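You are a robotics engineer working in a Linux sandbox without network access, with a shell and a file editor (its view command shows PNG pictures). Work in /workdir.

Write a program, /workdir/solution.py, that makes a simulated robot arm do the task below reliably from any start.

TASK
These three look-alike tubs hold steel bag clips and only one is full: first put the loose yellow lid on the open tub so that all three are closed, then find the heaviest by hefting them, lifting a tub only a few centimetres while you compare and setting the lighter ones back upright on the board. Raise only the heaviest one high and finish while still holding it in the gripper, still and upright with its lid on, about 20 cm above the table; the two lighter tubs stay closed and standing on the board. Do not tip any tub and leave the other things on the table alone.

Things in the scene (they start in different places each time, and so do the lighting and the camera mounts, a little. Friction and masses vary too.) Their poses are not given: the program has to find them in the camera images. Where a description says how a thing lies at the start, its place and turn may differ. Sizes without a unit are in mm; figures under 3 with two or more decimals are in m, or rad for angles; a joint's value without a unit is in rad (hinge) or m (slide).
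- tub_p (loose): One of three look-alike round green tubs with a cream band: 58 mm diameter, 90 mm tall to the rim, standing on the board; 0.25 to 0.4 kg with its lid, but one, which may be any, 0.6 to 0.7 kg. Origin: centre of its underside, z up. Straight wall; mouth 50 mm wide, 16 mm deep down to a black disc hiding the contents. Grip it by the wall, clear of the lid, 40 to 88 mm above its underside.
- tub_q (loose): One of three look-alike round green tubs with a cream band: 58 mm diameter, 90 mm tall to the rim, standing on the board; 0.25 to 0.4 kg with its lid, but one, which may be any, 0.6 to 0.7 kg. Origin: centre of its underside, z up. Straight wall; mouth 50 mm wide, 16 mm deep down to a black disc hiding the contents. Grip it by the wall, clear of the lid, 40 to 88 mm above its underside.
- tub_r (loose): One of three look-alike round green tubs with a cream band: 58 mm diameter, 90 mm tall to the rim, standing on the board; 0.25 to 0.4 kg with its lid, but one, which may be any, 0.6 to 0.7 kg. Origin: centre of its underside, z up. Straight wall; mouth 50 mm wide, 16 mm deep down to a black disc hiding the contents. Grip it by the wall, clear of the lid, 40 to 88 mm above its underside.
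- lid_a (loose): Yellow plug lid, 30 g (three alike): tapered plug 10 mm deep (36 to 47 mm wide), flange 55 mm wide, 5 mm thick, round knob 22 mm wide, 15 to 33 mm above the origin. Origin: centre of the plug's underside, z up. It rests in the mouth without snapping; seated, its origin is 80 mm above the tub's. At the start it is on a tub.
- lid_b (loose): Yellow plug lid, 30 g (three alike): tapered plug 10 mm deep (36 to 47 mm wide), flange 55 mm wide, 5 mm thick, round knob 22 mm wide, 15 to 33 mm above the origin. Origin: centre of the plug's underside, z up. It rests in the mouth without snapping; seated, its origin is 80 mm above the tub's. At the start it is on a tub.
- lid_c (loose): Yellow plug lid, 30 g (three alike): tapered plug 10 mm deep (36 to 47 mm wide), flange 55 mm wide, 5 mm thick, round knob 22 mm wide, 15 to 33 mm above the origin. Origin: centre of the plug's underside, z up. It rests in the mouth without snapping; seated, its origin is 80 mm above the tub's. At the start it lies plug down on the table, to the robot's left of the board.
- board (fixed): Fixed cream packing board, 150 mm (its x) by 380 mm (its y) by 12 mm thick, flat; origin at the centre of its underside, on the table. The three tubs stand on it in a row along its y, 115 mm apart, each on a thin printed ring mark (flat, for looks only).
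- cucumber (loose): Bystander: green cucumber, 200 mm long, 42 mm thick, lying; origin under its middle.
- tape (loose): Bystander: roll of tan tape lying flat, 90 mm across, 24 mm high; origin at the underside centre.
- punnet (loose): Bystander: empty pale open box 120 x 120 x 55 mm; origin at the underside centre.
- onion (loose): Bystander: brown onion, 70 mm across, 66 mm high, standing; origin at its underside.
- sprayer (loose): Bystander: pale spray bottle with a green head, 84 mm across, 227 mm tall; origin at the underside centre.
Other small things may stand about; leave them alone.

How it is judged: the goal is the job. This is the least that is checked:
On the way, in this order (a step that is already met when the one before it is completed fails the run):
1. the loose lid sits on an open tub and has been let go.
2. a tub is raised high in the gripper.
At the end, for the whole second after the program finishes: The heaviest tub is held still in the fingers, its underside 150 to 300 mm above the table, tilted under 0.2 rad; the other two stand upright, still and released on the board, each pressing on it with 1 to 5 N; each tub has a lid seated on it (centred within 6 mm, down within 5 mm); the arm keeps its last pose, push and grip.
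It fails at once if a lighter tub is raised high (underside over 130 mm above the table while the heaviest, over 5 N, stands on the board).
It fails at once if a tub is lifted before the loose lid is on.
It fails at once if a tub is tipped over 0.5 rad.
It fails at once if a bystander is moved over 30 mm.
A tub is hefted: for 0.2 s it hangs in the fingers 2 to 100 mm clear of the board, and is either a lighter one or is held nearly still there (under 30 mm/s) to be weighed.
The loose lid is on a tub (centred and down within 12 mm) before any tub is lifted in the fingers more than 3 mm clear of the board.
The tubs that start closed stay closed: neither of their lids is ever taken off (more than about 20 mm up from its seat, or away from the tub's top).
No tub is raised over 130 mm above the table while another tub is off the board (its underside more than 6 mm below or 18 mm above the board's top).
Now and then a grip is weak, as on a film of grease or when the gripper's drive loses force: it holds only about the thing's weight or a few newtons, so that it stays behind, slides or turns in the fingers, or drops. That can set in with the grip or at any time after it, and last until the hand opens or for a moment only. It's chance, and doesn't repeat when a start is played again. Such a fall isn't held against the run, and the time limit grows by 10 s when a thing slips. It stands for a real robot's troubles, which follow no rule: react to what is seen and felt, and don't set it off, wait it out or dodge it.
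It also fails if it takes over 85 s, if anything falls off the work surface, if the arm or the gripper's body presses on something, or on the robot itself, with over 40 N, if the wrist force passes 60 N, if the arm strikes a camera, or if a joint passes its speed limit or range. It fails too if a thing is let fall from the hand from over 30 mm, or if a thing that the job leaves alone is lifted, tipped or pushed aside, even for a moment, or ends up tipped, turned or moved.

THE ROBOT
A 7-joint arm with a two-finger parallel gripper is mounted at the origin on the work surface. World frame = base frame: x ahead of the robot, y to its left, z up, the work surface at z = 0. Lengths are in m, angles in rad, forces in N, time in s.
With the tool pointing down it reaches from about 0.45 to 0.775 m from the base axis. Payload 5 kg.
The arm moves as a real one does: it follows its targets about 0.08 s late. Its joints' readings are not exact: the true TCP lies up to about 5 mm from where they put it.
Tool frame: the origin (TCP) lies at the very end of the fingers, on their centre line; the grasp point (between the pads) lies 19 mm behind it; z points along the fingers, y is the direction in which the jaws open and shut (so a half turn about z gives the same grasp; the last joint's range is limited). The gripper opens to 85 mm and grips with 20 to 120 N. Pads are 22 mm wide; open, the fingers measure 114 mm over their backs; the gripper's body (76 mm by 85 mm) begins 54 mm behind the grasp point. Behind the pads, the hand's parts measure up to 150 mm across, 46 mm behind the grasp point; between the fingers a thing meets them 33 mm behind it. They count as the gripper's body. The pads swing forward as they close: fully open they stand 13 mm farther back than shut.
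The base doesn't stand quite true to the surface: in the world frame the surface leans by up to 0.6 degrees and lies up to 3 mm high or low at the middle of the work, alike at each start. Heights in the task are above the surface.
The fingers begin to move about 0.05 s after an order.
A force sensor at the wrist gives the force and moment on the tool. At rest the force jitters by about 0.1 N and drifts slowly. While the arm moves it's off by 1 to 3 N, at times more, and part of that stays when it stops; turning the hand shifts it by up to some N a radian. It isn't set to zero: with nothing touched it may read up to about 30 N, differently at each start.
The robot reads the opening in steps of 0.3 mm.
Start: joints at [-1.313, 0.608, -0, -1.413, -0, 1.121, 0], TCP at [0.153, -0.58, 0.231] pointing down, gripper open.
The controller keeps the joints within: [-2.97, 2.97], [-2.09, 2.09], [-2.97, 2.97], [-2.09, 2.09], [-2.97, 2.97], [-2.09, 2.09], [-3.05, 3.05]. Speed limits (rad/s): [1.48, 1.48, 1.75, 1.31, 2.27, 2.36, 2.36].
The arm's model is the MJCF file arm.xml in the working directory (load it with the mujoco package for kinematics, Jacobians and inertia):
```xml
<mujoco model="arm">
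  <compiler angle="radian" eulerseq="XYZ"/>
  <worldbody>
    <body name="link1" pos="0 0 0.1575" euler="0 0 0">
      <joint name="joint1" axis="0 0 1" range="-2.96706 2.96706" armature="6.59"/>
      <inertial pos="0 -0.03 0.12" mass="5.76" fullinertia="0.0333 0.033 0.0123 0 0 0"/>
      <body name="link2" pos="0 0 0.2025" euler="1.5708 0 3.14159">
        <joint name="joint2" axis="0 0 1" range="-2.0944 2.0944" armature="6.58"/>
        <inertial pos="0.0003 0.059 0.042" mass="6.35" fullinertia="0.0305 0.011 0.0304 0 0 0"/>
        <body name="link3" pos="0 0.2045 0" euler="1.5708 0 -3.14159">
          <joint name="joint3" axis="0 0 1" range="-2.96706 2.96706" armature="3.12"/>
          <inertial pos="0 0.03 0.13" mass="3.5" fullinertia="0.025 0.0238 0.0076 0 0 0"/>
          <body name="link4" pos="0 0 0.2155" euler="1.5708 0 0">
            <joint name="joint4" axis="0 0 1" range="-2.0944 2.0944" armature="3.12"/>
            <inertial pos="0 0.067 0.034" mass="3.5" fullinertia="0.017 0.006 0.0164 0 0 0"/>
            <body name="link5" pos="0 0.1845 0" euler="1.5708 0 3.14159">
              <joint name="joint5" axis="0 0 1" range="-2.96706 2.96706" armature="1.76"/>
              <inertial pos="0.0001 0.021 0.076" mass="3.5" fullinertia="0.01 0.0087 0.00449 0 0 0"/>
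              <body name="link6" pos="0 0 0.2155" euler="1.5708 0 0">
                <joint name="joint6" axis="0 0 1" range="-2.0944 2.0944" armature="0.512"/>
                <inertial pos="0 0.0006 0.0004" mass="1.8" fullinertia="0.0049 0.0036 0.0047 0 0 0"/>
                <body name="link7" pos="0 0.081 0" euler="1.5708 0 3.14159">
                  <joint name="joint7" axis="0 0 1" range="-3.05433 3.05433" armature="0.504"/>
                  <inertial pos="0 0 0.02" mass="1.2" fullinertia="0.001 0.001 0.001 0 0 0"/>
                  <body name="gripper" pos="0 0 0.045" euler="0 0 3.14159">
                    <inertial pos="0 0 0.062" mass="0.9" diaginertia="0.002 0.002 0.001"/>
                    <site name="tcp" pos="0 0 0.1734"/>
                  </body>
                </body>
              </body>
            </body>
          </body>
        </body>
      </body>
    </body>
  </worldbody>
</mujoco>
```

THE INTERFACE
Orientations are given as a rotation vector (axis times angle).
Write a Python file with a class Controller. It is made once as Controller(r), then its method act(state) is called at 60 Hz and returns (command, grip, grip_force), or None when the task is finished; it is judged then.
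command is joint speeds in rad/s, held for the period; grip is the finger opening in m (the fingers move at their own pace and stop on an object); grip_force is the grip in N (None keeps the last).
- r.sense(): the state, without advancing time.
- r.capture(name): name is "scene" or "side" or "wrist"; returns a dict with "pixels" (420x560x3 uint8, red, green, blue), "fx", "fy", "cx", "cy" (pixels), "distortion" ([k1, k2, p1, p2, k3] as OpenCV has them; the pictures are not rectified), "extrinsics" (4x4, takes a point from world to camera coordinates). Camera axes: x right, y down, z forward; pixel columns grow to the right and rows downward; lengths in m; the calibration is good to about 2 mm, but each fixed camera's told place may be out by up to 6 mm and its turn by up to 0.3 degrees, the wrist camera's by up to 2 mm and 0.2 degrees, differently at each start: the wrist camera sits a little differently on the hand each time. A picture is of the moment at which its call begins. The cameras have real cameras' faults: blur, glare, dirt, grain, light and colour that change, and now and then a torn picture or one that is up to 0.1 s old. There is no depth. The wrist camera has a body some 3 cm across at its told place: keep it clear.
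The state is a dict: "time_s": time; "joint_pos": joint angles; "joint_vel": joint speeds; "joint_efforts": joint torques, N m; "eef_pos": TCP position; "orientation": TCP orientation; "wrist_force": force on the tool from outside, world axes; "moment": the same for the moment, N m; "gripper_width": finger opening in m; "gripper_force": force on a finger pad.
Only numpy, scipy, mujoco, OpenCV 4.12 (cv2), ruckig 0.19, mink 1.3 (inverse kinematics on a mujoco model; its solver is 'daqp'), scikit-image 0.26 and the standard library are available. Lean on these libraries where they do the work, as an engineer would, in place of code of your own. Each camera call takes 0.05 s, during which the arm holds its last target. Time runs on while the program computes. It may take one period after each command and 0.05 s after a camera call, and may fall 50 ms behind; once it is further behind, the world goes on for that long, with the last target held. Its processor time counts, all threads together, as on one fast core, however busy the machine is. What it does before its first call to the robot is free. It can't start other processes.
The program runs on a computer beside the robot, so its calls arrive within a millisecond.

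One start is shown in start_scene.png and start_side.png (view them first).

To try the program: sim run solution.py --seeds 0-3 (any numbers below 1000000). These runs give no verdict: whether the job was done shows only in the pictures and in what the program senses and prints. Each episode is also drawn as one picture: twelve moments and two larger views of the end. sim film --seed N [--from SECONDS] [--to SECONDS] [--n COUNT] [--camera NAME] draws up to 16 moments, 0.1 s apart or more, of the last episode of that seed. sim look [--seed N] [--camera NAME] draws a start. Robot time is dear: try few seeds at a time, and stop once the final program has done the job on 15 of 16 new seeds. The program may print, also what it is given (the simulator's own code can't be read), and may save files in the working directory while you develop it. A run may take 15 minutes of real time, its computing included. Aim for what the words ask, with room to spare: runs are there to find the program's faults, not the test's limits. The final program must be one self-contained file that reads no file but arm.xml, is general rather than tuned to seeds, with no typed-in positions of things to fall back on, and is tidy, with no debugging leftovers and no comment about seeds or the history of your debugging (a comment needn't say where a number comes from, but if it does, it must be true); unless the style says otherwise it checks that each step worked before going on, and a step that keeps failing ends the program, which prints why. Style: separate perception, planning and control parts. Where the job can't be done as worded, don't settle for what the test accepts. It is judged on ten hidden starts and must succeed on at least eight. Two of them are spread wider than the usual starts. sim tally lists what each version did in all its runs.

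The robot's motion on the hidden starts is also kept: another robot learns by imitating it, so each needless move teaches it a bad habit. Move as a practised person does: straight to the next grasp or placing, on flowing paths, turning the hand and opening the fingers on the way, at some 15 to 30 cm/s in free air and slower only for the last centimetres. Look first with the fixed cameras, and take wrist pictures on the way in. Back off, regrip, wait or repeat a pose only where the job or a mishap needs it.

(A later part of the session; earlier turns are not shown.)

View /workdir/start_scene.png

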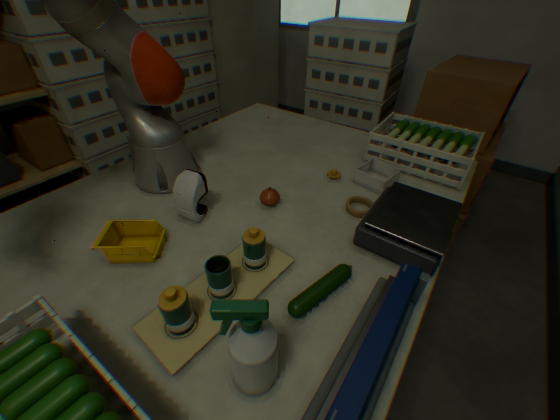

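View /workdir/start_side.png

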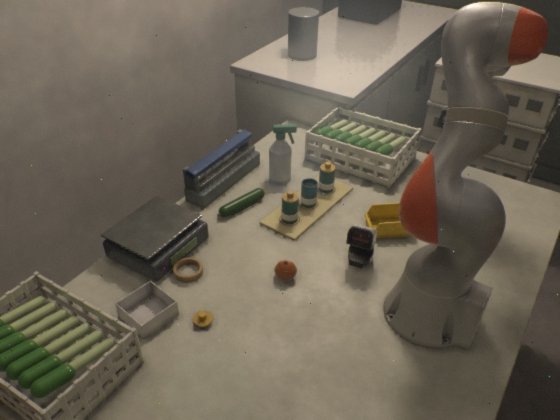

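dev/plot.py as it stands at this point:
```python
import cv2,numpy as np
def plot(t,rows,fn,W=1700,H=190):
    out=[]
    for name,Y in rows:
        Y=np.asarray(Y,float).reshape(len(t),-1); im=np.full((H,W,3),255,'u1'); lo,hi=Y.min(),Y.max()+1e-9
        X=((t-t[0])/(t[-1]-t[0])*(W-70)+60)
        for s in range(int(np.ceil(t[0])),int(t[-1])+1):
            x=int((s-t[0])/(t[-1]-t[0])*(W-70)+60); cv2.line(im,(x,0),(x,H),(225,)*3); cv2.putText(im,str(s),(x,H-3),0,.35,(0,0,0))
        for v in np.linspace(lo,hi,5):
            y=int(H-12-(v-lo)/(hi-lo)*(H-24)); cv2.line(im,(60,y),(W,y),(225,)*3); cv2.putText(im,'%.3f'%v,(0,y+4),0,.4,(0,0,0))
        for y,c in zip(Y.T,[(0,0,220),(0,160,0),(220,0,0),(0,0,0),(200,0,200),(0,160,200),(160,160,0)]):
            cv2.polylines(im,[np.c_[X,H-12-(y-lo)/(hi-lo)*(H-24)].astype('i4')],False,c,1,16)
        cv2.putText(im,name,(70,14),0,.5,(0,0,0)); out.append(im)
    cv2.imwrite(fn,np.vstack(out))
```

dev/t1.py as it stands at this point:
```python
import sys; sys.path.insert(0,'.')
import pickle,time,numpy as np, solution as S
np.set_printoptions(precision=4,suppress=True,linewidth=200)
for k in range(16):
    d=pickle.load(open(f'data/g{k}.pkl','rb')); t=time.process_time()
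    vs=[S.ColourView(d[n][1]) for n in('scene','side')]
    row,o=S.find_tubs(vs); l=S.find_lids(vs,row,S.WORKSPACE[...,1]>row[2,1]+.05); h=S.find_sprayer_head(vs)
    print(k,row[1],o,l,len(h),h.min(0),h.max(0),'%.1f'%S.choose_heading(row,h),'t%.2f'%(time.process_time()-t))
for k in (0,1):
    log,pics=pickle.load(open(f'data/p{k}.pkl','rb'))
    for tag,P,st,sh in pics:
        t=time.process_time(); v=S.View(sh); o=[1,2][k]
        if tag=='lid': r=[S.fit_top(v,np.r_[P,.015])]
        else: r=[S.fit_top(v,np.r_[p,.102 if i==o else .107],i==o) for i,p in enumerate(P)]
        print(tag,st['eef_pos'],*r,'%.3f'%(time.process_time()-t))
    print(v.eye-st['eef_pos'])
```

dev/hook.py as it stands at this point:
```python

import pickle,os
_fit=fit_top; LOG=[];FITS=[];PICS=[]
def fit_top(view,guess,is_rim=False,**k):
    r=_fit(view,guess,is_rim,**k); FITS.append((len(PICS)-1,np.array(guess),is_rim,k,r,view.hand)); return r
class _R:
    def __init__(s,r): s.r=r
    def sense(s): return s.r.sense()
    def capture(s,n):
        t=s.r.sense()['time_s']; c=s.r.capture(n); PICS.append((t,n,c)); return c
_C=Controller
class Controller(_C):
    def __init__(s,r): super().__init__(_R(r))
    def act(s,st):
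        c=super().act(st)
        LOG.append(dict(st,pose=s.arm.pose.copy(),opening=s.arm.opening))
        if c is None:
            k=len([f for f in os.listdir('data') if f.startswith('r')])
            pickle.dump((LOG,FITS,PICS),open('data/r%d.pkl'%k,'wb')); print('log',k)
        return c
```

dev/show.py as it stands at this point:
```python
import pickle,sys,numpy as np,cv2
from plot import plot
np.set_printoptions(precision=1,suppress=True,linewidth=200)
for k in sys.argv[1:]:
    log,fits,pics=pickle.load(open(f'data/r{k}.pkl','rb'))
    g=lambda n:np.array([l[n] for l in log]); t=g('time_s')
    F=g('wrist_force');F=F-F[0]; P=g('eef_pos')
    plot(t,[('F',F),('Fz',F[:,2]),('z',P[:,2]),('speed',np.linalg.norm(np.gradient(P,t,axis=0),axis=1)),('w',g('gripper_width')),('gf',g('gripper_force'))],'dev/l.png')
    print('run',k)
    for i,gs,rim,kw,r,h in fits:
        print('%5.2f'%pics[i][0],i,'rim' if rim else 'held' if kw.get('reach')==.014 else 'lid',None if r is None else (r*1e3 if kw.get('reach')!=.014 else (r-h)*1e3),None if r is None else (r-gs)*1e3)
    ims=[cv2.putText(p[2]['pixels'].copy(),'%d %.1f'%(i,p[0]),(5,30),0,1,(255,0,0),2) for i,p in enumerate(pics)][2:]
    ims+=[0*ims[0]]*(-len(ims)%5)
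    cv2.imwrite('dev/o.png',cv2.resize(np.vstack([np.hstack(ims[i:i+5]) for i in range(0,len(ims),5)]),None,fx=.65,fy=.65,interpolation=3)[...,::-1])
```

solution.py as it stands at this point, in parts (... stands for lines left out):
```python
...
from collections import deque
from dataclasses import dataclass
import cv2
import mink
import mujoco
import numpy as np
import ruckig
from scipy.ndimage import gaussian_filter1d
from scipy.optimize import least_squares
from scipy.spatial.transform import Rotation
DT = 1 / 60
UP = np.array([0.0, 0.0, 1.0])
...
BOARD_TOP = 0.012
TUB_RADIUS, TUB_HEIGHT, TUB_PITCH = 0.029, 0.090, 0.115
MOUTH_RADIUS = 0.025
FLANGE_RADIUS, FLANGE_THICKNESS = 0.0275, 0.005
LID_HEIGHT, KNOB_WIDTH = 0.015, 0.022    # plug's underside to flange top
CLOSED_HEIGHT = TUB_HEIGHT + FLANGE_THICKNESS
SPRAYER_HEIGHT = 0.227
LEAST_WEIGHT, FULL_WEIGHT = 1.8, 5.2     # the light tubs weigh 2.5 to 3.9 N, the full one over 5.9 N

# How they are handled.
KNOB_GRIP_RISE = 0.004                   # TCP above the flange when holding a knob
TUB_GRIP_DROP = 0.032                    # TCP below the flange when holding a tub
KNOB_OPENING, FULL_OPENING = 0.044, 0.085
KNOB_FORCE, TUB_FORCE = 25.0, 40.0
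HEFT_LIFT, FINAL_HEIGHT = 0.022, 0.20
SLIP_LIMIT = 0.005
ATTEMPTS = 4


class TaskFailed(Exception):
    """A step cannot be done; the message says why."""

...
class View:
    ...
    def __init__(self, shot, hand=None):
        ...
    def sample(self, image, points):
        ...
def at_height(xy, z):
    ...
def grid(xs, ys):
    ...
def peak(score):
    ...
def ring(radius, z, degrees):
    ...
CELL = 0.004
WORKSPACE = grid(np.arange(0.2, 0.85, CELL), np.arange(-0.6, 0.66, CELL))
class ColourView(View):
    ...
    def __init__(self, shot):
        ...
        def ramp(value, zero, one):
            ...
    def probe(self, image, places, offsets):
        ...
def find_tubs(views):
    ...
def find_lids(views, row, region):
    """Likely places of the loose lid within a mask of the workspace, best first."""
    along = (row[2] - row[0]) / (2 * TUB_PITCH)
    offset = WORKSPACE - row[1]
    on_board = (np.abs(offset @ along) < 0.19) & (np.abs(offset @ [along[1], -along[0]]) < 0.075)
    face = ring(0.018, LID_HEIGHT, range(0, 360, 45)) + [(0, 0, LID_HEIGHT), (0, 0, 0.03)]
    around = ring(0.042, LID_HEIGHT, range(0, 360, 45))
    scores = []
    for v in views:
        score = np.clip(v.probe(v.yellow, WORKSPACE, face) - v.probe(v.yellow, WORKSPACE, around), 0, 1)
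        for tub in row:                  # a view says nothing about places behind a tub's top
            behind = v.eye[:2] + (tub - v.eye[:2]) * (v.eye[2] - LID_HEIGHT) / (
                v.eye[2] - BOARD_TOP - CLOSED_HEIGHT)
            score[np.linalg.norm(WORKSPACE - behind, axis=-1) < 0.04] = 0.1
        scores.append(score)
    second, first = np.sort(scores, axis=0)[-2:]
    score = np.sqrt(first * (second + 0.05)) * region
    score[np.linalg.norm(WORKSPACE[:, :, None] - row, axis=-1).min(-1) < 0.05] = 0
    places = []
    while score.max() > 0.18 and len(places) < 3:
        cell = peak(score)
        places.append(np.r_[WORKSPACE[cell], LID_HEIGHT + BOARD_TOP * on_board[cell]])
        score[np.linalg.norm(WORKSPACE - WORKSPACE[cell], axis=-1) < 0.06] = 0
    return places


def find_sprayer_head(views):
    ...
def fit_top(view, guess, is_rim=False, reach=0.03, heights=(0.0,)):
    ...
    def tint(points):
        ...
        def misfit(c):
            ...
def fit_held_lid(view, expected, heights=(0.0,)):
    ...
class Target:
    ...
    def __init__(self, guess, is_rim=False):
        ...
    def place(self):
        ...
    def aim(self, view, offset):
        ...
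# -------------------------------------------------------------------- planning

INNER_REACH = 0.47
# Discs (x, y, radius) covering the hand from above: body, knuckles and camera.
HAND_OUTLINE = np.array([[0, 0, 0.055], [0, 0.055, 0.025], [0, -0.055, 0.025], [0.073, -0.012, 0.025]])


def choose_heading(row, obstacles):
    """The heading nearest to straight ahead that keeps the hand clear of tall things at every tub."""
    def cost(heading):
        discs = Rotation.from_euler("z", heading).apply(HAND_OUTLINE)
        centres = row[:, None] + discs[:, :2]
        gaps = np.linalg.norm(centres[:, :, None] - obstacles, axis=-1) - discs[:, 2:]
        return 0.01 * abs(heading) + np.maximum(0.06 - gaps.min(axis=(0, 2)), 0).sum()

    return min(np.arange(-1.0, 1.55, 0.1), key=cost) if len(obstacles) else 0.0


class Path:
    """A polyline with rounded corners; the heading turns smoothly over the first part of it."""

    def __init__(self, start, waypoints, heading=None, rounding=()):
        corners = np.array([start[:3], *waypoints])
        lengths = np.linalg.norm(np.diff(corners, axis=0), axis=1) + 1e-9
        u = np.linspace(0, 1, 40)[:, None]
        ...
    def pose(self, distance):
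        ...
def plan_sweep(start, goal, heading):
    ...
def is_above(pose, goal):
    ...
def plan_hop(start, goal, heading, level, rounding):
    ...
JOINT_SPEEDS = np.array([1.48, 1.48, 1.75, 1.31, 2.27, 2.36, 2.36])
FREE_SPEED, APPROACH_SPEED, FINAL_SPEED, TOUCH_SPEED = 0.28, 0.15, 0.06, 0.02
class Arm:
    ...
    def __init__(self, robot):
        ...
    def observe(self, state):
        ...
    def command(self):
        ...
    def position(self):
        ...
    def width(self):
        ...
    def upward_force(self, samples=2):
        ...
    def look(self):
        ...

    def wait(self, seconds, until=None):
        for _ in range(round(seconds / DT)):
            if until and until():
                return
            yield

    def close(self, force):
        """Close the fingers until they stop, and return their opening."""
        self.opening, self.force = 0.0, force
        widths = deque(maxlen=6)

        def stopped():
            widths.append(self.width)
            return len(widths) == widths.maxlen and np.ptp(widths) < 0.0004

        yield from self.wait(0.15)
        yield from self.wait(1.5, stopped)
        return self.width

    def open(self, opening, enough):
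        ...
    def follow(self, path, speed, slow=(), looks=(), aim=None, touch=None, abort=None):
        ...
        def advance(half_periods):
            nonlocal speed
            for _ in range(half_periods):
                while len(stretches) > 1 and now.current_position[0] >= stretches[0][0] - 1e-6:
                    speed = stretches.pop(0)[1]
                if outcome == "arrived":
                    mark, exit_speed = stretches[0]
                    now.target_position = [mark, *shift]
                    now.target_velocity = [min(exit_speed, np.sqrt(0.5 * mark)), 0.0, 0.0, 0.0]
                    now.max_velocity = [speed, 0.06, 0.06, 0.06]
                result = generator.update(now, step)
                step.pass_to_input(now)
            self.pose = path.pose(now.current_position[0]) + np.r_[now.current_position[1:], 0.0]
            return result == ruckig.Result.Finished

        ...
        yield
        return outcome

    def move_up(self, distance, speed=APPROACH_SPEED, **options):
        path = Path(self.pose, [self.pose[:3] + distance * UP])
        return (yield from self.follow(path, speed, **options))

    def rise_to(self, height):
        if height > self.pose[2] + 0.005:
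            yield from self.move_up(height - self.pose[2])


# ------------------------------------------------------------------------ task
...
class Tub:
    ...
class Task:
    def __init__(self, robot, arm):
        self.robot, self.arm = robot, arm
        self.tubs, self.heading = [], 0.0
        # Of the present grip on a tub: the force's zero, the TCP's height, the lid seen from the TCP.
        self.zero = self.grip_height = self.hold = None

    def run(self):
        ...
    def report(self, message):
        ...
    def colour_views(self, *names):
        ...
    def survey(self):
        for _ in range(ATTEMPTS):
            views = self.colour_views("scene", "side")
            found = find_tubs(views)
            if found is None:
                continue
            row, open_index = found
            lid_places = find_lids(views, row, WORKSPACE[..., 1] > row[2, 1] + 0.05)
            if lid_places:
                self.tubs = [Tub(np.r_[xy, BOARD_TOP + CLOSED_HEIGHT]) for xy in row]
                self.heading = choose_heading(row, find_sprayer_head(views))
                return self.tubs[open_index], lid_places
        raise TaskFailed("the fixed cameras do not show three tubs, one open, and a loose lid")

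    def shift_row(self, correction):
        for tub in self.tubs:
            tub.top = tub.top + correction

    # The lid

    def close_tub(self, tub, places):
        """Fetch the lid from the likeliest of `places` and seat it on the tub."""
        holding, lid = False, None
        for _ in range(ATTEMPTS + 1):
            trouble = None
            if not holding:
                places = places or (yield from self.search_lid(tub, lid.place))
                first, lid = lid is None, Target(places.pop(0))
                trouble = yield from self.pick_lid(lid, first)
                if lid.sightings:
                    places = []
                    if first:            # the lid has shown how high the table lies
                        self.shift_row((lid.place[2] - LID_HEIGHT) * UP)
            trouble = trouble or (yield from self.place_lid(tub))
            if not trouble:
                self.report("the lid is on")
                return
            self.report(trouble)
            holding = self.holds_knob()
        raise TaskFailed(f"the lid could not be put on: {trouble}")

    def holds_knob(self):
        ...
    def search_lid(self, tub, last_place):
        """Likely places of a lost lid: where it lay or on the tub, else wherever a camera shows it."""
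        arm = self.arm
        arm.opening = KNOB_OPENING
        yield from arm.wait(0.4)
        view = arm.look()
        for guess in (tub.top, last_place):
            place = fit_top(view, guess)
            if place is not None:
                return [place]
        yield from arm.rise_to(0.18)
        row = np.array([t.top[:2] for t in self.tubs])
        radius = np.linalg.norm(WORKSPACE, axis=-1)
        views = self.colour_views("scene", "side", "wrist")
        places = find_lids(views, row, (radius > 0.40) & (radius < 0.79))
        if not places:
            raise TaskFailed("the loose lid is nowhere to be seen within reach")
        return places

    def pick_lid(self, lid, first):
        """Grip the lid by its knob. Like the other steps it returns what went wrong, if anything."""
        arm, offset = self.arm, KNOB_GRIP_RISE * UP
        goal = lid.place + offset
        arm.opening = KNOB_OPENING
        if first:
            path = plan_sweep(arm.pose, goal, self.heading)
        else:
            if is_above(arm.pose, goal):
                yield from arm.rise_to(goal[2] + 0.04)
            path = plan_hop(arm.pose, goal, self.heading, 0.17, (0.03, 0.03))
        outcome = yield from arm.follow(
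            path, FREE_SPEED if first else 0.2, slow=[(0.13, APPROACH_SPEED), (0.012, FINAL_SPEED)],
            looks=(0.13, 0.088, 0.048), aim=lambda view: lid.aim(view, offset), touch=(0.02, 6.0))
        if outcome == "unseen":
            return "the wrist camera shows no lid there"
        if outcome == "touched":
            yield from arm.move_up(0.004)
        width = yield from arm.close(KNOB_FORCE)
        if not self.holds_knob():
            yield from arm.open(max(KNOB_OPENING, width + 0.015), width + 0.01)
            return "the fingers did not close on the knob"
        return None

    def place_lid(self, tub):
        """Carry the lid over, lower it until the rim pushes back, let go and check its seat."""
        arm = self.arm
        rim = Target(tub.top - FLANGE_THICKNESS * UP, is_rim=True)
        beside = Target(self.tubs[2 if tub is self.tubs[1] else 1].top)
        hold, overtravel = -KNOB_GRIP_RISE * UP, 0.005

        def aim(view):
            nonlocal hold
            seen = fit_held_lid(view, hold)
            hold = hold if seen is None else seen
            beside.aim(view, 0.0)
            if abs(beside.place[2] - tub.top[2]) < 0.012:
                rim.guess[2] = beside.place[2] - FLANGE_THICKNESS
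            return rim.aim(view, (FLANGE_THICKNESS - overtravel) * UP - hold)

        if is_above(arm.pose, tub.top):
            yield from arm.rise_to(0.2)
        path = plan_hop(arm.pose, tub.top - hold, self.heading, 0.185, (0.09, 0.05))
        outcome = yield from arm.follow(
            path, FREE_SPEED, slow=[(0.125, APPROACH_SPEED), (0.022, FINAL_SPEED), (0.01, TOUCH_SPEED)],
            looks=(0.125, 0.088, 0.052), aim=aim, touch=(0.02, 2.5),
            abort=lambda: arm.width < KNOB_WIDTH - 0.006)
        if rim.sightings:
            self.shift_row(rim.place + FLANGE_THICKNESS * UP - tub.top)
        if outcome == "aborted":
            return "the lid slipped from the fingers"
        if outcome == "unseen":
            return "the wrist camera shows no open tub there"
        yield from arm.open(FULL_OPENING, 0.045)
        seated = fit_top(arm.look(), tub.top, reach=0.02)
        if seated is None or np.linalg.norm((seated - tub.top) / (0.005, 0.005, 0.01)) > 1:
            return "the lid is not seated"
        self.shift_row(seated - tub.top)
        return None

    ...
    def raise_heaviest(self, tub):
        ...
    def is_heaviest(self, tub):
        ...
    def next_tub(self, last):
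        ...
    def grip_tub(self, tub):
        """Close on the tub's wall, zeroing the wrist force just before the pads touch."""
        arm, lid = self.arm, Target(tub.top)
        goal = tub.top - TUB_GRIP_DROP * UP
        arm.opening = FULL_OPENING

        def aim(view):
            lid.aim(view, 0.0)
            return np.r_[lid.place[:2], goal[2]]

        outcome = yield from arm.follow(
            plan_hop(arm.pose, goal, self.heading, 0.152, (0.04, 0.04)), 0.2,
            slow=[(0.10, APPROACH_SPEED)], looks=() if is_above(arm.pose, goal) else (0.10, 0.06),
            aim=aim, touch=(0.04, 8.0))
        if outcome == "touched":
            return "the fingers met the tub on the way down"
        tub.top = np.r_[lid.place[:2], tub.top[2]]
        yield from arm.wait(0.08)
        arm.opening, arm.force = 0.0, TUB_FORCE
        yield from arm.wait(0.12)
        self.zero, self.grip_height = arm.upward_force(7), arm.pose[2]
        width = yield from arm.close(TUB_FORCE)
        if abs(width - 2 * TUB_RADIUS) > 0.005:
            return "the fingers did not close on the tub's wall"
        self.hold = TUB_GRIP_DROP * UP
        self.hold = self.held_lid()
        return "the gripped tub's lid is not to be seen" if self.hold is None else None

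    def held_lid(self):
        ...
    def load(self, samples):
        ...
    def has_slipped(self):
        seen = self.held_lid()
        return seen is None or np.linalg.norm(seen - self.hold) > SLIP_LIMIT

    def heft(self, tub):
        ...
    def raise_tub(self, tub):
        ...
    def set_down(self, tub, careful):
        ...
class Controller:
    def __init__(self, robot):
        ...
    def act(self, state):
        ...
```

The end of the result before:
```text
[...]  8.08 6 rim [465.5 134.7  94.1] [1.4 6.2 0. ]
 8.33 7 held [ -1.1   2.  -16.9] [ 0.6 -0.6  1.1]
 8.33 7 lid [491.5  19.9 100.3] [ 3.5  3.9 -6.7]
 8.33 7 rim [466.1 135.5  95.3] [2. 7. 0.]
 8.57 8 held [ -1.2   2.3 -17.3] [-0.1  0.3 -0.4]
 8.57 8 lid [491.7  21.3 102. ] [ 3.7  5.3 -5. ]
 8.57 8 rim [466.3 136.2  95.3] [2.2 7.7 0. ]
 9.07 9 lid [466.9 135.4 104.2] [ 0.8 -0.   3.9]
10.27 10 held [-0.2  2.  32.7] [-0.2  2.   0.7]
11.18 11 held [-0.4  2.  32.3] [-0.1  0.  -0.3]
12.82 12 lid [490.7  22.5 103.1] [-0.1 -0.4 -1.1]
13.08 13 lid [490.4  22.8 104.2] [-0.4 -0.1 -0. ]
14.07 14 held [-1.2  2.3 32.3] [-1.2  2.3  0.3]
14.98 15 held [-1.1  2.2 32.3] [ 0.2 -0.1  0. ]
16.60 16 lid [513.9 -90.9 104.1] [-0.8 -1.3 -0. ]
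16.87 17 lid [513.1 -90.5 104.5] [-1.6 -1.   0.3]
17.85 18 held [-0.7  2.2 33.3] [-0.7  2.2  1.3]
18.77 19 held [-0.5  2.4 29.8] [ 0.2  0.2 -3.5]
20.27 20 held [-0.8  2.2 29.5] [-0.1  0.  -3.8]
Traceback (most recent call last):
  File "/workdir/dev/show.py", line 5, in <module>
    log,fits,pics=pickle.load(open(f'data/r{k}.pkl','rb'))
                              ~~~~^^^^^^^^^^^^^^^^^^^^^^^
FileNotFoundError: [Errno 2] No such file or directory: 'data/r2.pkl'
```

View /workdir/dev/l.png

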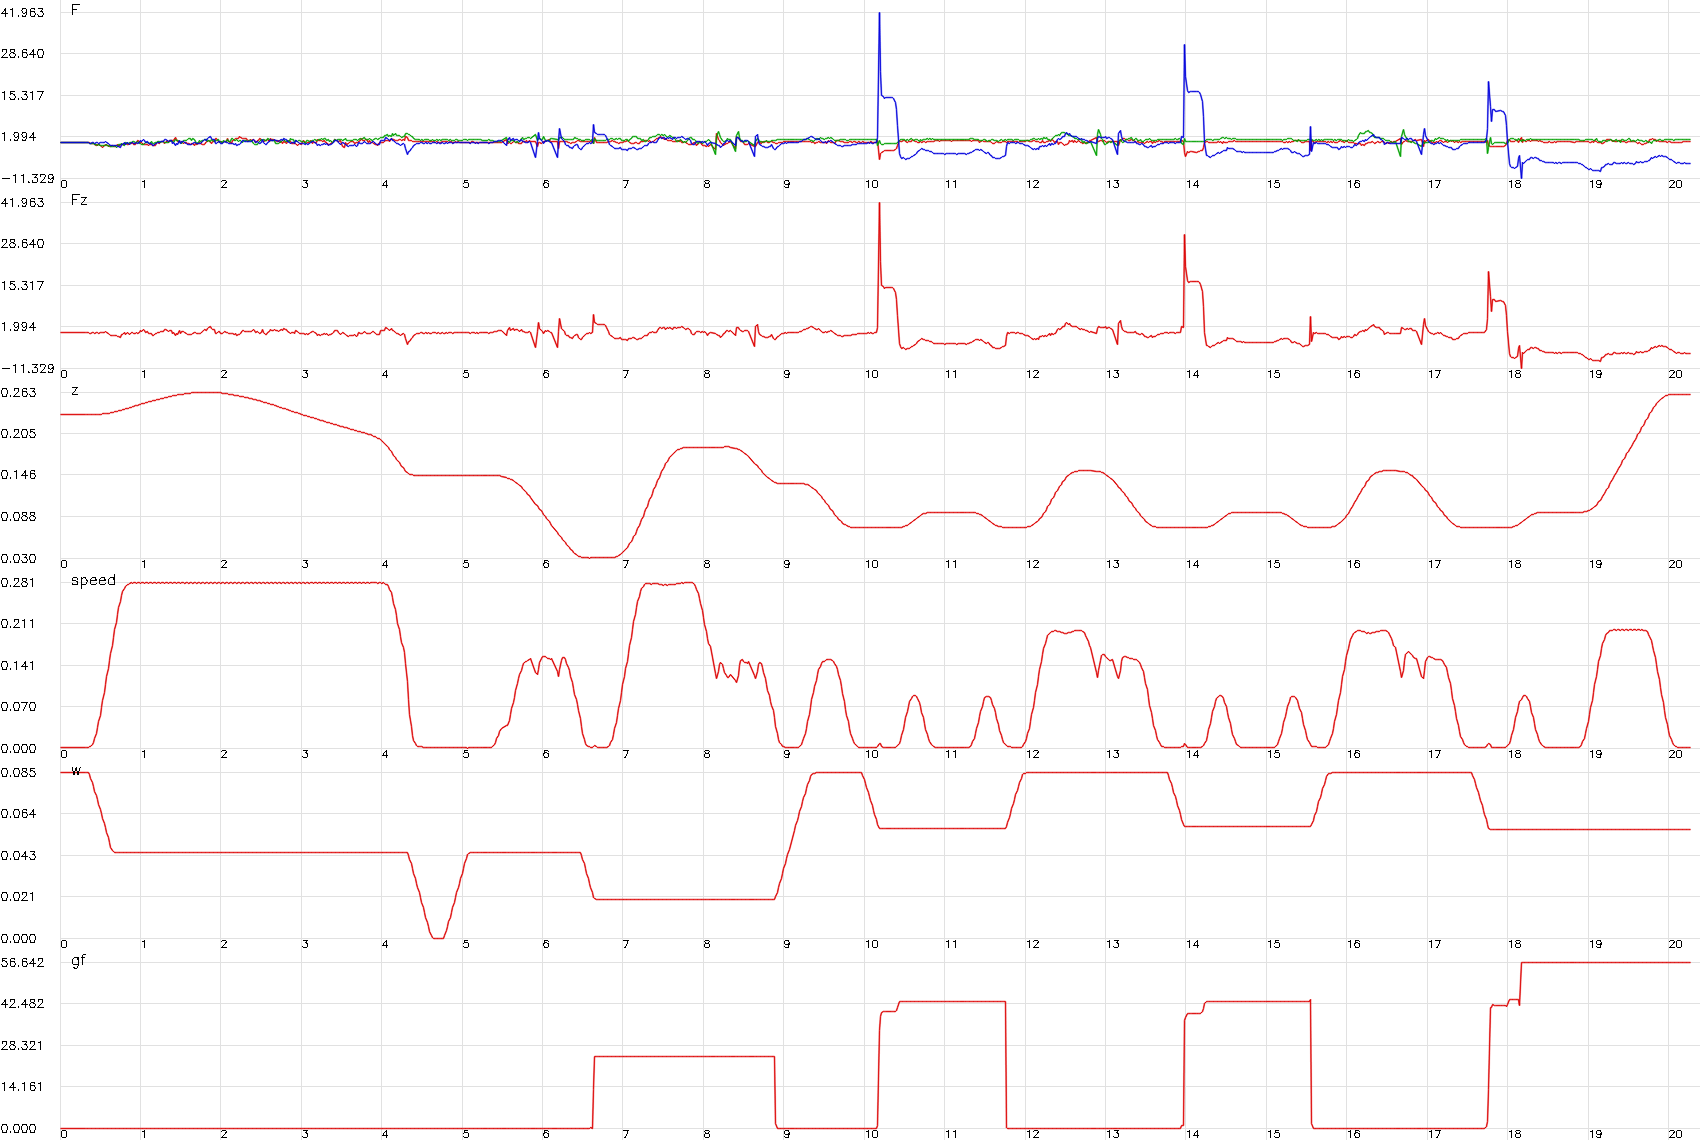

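```bash
cd /workdir; sim film --seed 3 --from 7.8 --to 10.1 --n 12 --camera wrist; sim film --seed 4 --from 7.4 --to 13.9 --n 16 --camera wrist; sim film --seed 2 --from 6.8 --to 13.9 --n 16 --camera wrist
```

```text
picture: /workdir/pics/part_0_3.png
picture: /workdir/pics/part_1_4.png
picture: /workdir/pics/part_2_2.png
```

View /workdir/pics/part_0_3.png

View /workdir/pics/part_1_4.png

View /workdir/pics/part_2_2.png

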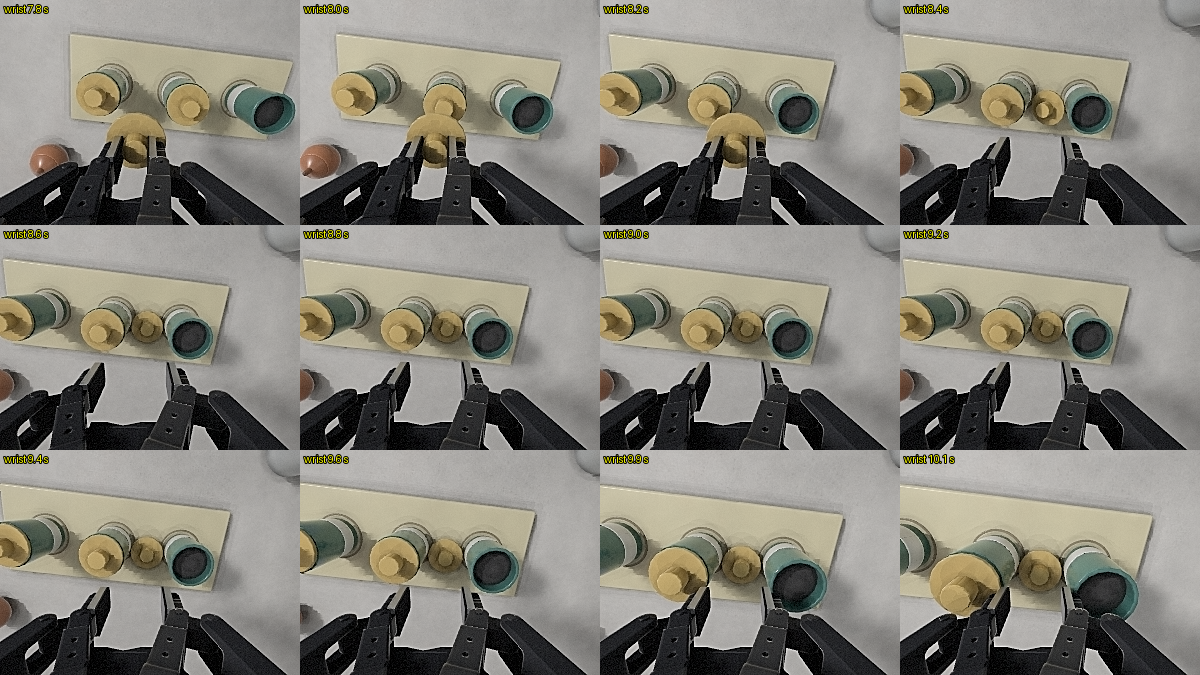

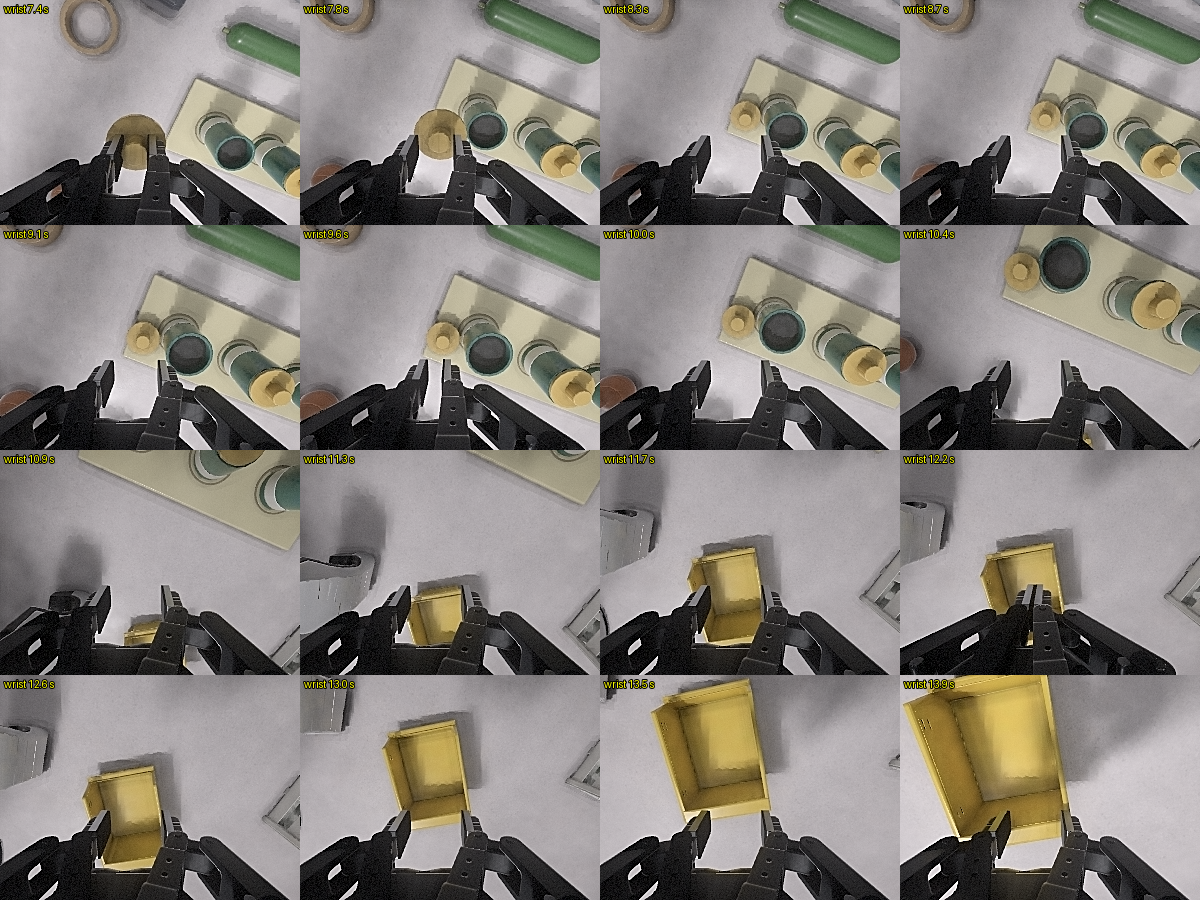

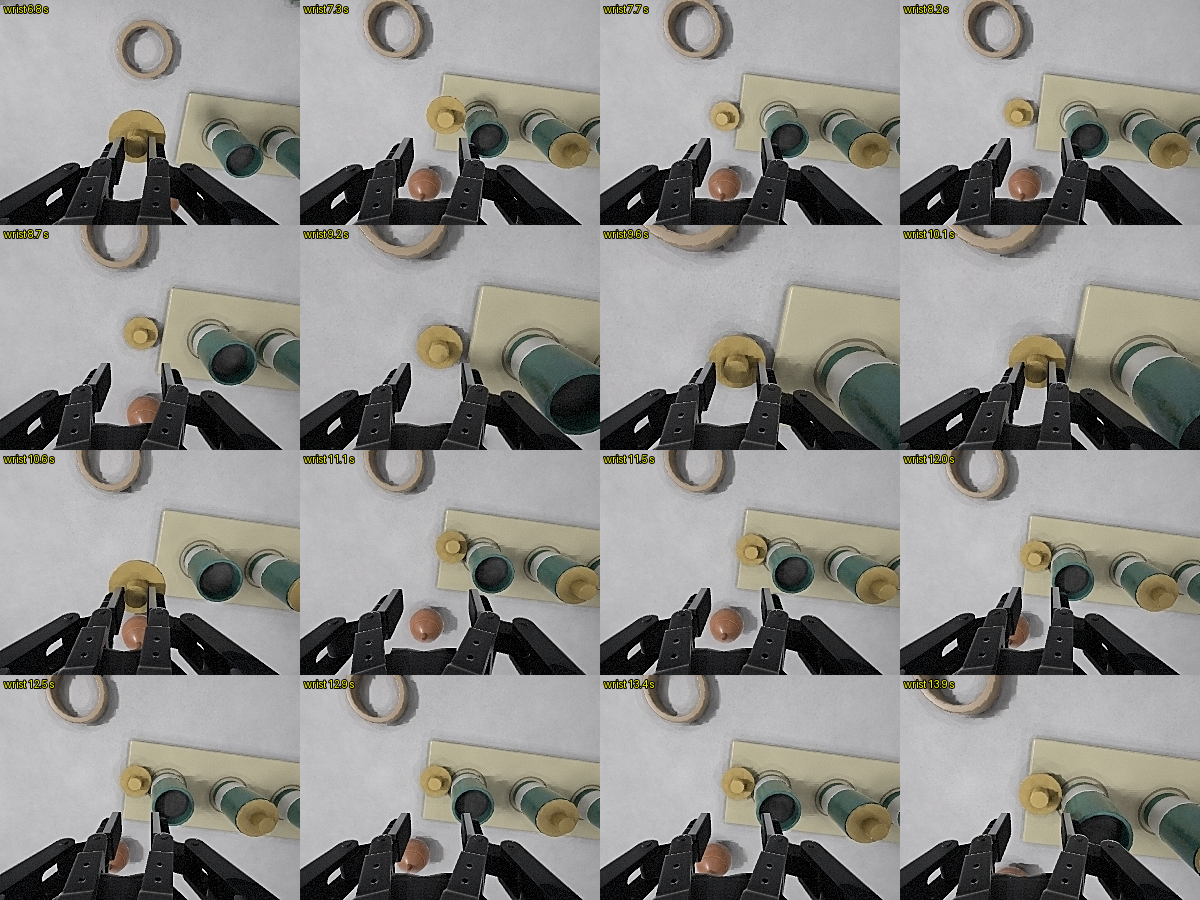

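```bash
cd /workdir; cat dev/edlib.py - > dev/ed2.py <<'E'
rep("            return result == ruckig.Result.Finished\n",
    "            return result == ruckig.Result.Finished and (len(stretches) == 1 or outcome != \"arrived\")\n")
rep('''            behind = v.eye[:2] + (tub - v.eye[:2]) * (v.eye[2] - LID_HEIGHT) / (
                v.eye[2] - BOARD_TOP - CLOSED_HEIGHT)
            score[np.linalg.norm(WORKSPACE - behind, axis=-1) < 0.04] = 0.1
''','''            scale = (v.eye[2] - LID_HEIGHT) / (v.eye[2] - BOARD_TOP - CLOSED_HEIGHT)
            behind = v.eye[:2] + (tub - v.eye[:2]) * scale
            score[np.linalg.norm(WORKSPACE - behind, axis=-1) < 0.033 * scale] = 0.05
''')
between("def choose_heading(","class Path:",'''def choose_heading(sites, tall, low=(), preferred=0.0):
    """The heading nearest to `preferred` that keeps the hand clear at each of the (x, y) sites.

    `tall` are points that the whole hand must avoid, `low` centres of tubs that only the knuckles reach.
    """
    def crowding(discs, points, margin):
        if not len(points):
            return 0.0
        centres = sites[:, None] + discs[:, :2]
        gaps = np.linalg.norm(centres[:, :, None] - points, axis=-1) - discs[:, 2:]
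        return np.maximum(margin - gaps.min(axis=(0, 2)), 0).sum()

    def cost(heading):
        discs = Rotation.from_euler("z", heading).apply(HAND_OUTLINE)
        return (0.005 * abs(heading - preferred) + crowding(discs, tall, 0.06)
                + crowding(discs[1:3], low, TUB_RADIUS + 0.03))

    return min(np.arange(-16, 20) / 10, key=cost)


''')
between("    def close(self, force):","    def open(",'''    def close(self, size, force):
        """Close on a thing of about that size, gently at the last; returns the opening reached."""
        self.opening, self.force = size + 0.004, force
        yield from self.wait(0.6, lambda: self.width < size + 0.012)
        while self.opening > size - 0.003:
            self.opening -= 0.05 * DT
            yield
        self.opening = 0.0
        widths = deque(maxlen=7)

        def stopped():
            widths.append(self.width)
            return len(widths) == widths.maxlen and np.ptp(widths) < 0.0004

        yield from self.wait(1.5, stopped)
        return self.width

''')
rep("arm.close(KNOB_FORCE)","arm.close(KNOB_WIDTH, KNOB_FORCE)")
between("        yield from arm.wait(0.08)","        if abs(width - 2",'''        yield from arm.wait(0.05)
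        arm.opening = 2 * TUB_RADIUS + 0.004
        yield from arm.wait(0.15)
        self.zero, self.rest_height = arm.upward_force(7), arm.pose[2]
        width = yield from arm.close(2 * TUB_RADIUS, TUB_FORCE)
''')
s=s.replace("grip_height","rest_height")
rep("        # Of the present grip on a tub: the force's zero, the TCP's height, the lid seen from the TCP.\n",
"        # Of the present grip on a tub: the wrist force without its weight, the TCP's height\n        # at which it stands on the board, and its lid's place relative to the TCP.\n")
rep('''        seen = self.held_lid()
        return seen is None or np.linalg.norm(seen - self.hold) > SLIP_LIMIT
''','''        """Look at the held tub, take note of how it hangs now, and tell if that needs a new grip."""
        seen = self.held_lid()
        if seen is None:
            return True
        self.rest_height += self.hold[2] - seen[2]
        self.hold = seen
        return np.linalg.norm(seen - TUB_GRIP_DROP * UP) > SLIP_LIMIT
''')
rep("SLIP_LIMIT = 0.005","SLIP_LIMIT = 0.008")
rep("        self.tubs, self.heading = [], 0.0\n","        self.tubs, self.sprayer, self.heading = [], None, 0.0\n")
rep('''                self.heading = choose_heading(row, find_sprayer_head(views))
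''','''                self.sprayer = find_sprayer_head(views)
                self.heading = choose_heading(row, self.sprayer)
''')
rep('''    def shift_row(''','''    @property
    def row(self):
        return np.array([tub.top[:2] for tub in self.tubs])

    def shift_row(''')
rep('"""Likely places of a lost lid: where it lay or on the tub, else wherever a camera shows it."""','"""Likely places of a lost lid: on the tub, where it lay, or round about the hand."""')
between("        yield from arm.rise_to(0.18)","        if not places:",'''        yield from arm.rise_to(0.18)
        radius = np.linalg.norm(WORKSPACE, axis=-1)
        nearby = np.linalg.norm(WORKSPACE - arm.pose[:2], axis=-1) < 0.18
        views = self.colour_views("scene", "side", "wrist")
        places = find_lids(views, self.row, nearby & (radius > 0.41) & (radius < 0.79))
''')
between("        arm, offset = self.arm, KNOB_GRIP_RISE * UP","        if outcome == \"unseen\":",'''        arm = self.arm
        standing_over = [tub.top[:2] for tub in self.tubs if tub.top[2] > lid.place[2] + 0.04]
        hemmed_in = any(np.linalg.norm(xy - lid.place[:2]) < 0.09 for xy in standing_over)
        offset = (HIGH_KNOB_GRIP_RISE if hemmed_in else KNOB_GRIP_RISE) * UP
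        goal = lid.place + offset
        heading = choose_heading(goal[None, :2], self.sprayer, standing_over, self.heading)
        slow = [(0.13, APPROACH_SPEED), (0.07 if hemmed_in else 0.012, FINAL_SPEED)]
        arm.opening = KNOB_OPENING
        if first:
            path = plan_sweep(arm.pose, goal, heading)
        else:
            if abs(heading - arm.pose[3]) > 0.15:
                yield from arm.rise_to(0.15)
                yield from arm.turn_over(goal, heading)
            elif is_above(arm.pose, goal):
                yield from arm.rise_to(goal[2] + 0.04)
            path = plan_hop(arm.pose, goal, heading, 0.17, (0.03, 0.03))
        outcome = yield from arm.follow(
            path, FREE_SPEED if first else 0.2, slow, looks=(0.13, 0.088, 0.048),
            aim=lambda view: lid.aim(view, offset), touch=(0.07 if hemmed_in else 0.02, 6.0))
''')
rep("TUB_GRIP_DROP = 0.032 ","HIGH_KNOB_GRIP_RISE = 0.011              # the same beside a tub, so the gripper's body clears it\nTUB_GRIP_DROP = 0.032 ")
rep('''    def rise_to(self, height):''','''    def turn_over(self, goal, heading):
        """Move level to above `goal`, slowly enough to turn to `heading` meanwhile."""
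        start, end = self.pose, np.r_[goal[:2], self.pose[2], heading]
        seconds = max(0.5 + abs(heading - start[3]) / 1.4, np.linalg.norm(end[:2] - start[:2]) / 0.18)
        for u in np.linspace(0, 1, round(seconds / DT)):
            self.pose = start + (end - start) * u * u * (3 - 2 * u)
            yield

    def rise_to(self, height):''')
rep('''        if is_above(arm.pose, tub.top):
            yield from arm.rise_to(0.2)
        path = plan_hop(arm.pose, tub.top - hold, self.heading, 0.185, (0.09, 0.05))
''','''        if np.linalg.norm(self.row - arm.pose[:2], axis=1).min() < 0.11 or abs(
                arm.pose[3] - self.heading) > 0.4:
            yield from arm.rise_to(0.2)      # among the tubs there is no room to swing out
            yield from arm.turn_over(tub.top, self.heading)
        path = plan_hop(arm.pose, tub.top - hold, self.heading, 0.185, (0.09, 0.05))
''')
rep('''        hold, overtravel = -KNOB_GRIP_RISE * UP, 0.005
''','''        hold, overtravel = lid.place - arm.pose[:3], 0.005
''')
rep("def place_lid(self, tub):","def place_lid(self, lid_hold, tub):")
rep("hold, overtravel = lid.place - arm.pose[:3], 0.005","overtravel = 0.005")
rep("def place_lid(self, lid_hold, tub):","def place_lid(self, tub, hold):")
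rep("self.place_lid(tub))","self.place_lid(tub, hold))")
rep('''                if lid.sightings:
                    places = []''','''                hold = lid.place - self.arm.pose[:3]
                if lid.sightings:
                    places = []''')
rep("holding, lid = False, None","holding, lid, hold = False, None, None")
open('solution.py','w').write(s)
E
python dev/ed2.py
cat > dev/hook.py <<'E'

import pickle,os
_fit=fit_top; _k=len([f for f in os.listdir('data') if f.startswith('r')]); _f=open('data/r%d.pkl'%_k,'wb'); _n=[0]
def _d(*a): pickle.dump(a,_f); _f.flush()
print('log',_k)
def fit_top(view,guess,is_rim=False,**k):
    r=_fit(view,guess,is_rim,**k); _d('fit',(_n[0]-1,np.array(guess),is_rim,k,r,view.hand)); return r
class _R:
    def __init__(s,r): s.r=r
    def sense(s): return s.r.sense()
    def capture(s,n):
        t=s.r.sense()['time_s']; c=s.r.capture(n); _d('pic',(t,n,c)); _n[0]+=1; return c
_C=Controller
class Controller(_C):
    def __init__(s,r): super().__init__(_R(r))
    def act(s,st):
        c=super().act(st)
        _d('log',dict(st,pose=s.arm.pose.copy(),opening=s.arm.opening))
        return c
E
cat > dev/ld.py <<'E'
import pickle
def load(k):
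    o={'log':[],'fit':[],'pic':[]}
    f=open(f'data/r{k}.pkl','rb')
    try:
        while 1:
            a=pickle.load(f)
            if len(a)==3: return a
            o[a[0]].append(a[1])
    except EOFError: pass
    return o['log'],o['fit'],o['pic']
E
sed -i "s/log,fits,pics=pickle.*/log,fits,pics=load(k)/; s/^from plot import plot/from plot import plot\nfrom ld import load/" dev/show.py
cat > dev/mock.py <<'E'
import sys; sys.path.insert(0,'.')
import numpy as np, solution as S
rng=np.random.default_rng(0); worst=0;wa=0;back=0
for n in range(400):
    a=S.Arm.__new__(S.Arm); a.look=lambda:None; a.pose=np.r_[.5,0,rng.uniform(.02,.2),0]
    goal=np.r_[.5,rng.choice([0,.02,.06,.115,.4]),rng.uniform(0,a.pose[2]-.005)]; g2=goal+rng.normal(0,.003,3)
    p=S.plan_hop(a.pose,goal,0,.185,(.09,.05)); P=[a.pose[:3]]
    for _ in a.follow(p,.28,[(.125,.15),(.022,.06),(.01,.02)],looks=(.125,.088,.052),aim=lambda v:g2): P.append(a.pose[:3])
    worst=max(worst,np.linalg.norm(P[-1]-g2)); wa=max(wa,len(P)/60)
print(worst,wa)
E
python dev/mock.py; python dev/t1.py | head -16
```

```text
1.3904866443919908e-17 3.7666666666666666
0 [ 0.548 -0.14 ] 1 [array([0.4  , 0.404, 0.015])] 130 [ 0.492 -0.444] [ 0.58 -0.38] 0.3 t0.27
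1 [0.488 0.016] 2 [array([0.592, 0.32 , 0.015])] 134 [ 0.544 -0.444] [ 0.62 -0.38] 0.0 t0.26
2 [ 0.476 -0.16 ] 0 [array([0.468, 0.312, 0.015])] 122 [ 0.568 -0.48 ] [ 0.652 -0.416] 0.0 t0.26
3 [ 0.584 -0.068] 0 [array([0.54 , 0.312, 0.015])] 134 [ 0.528 -0.456] [ 0.604 -0.388] 0.0 t0.24
4 [ 0.596 -0.2  ] 2 [array([0.564, 0.34 , 0.015]), array([0.336, 0.104, 0.015])] 140 [ 0.672 -0.464] [ 0.76  -0.384] 1.8 t0.25
5 [ 0.452 -0.052] 2 [array([0.588, 0.34 , 0.015]), array([0.32 , 0.172, 0.015]), array([0.604, 0.224, 0.015])] 121 [ 0.544 -0.48 ] [ 0.632 -0.428] 0.0 t0.26
6 [ 0.464 -0.072] 1 [array([0.508, 0.224, 0.015])] 163 [ 0.54  -0.476] [ 0.624 -0.424] 0.0 t0.26
7 [ 0.468 -0.124] 2 [array([0.624, 0.324, 0.015])] 223 [ 0.548 -0.488] [ 0.628 -0.42 ] 0.0 t0.26
8 [ 0.572 -0.104] 1 [array([0.448, 0.204, 0.015])] 123 [ 0.504 -0.472] [ 0.592 -0.424] 0.0 t0.27
9 [ 0.588 -0.156] 0 [array([0.544, 0.264, 0.015])] 94 [ 0.504 -0.44 ] [ 0.592 -0.416] 0.0 t0.28
10 [ 0.568 -0.232] 2 [array([0.376, 0.348, 0.015])] 167 [ 0.644 -0.416] [ 0.756 -0.32 ] -0.2 t0.26
11 [ 0.568 -0.016] 1 [array([0.508, 0.272, 0.015])] 131 [ 0.584 -0.46 ] [ 0.656 -0.404] 0.0 t0.27
12 [ 0.508 -0.148] 0 [array([0.536, 0.328, 0.015])] 173 [ 0.544 -0.456] [ 0.616 -0.392] 0.0 t0.26
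13 [ 0.448 -0.092] 2 [array([0.644, 0.256, 0.015])] 184 [ 0.552 -0.472] [ 0.648 -0.424] 0.0 t0.26
14 [ 0.52  -0.116] 2 [array([0.492, 0.184, 0.015])] 164 [ 0.52  -0.472] [ 0.6   -0.412] 0.0 t0.33
15 [ 0.524 -0.168] 0 [array([0.476, 0.356, 0.015])] 139 [ 0.552 -0.484] [ 0.64  -0.452] 0.0 t0.33
```

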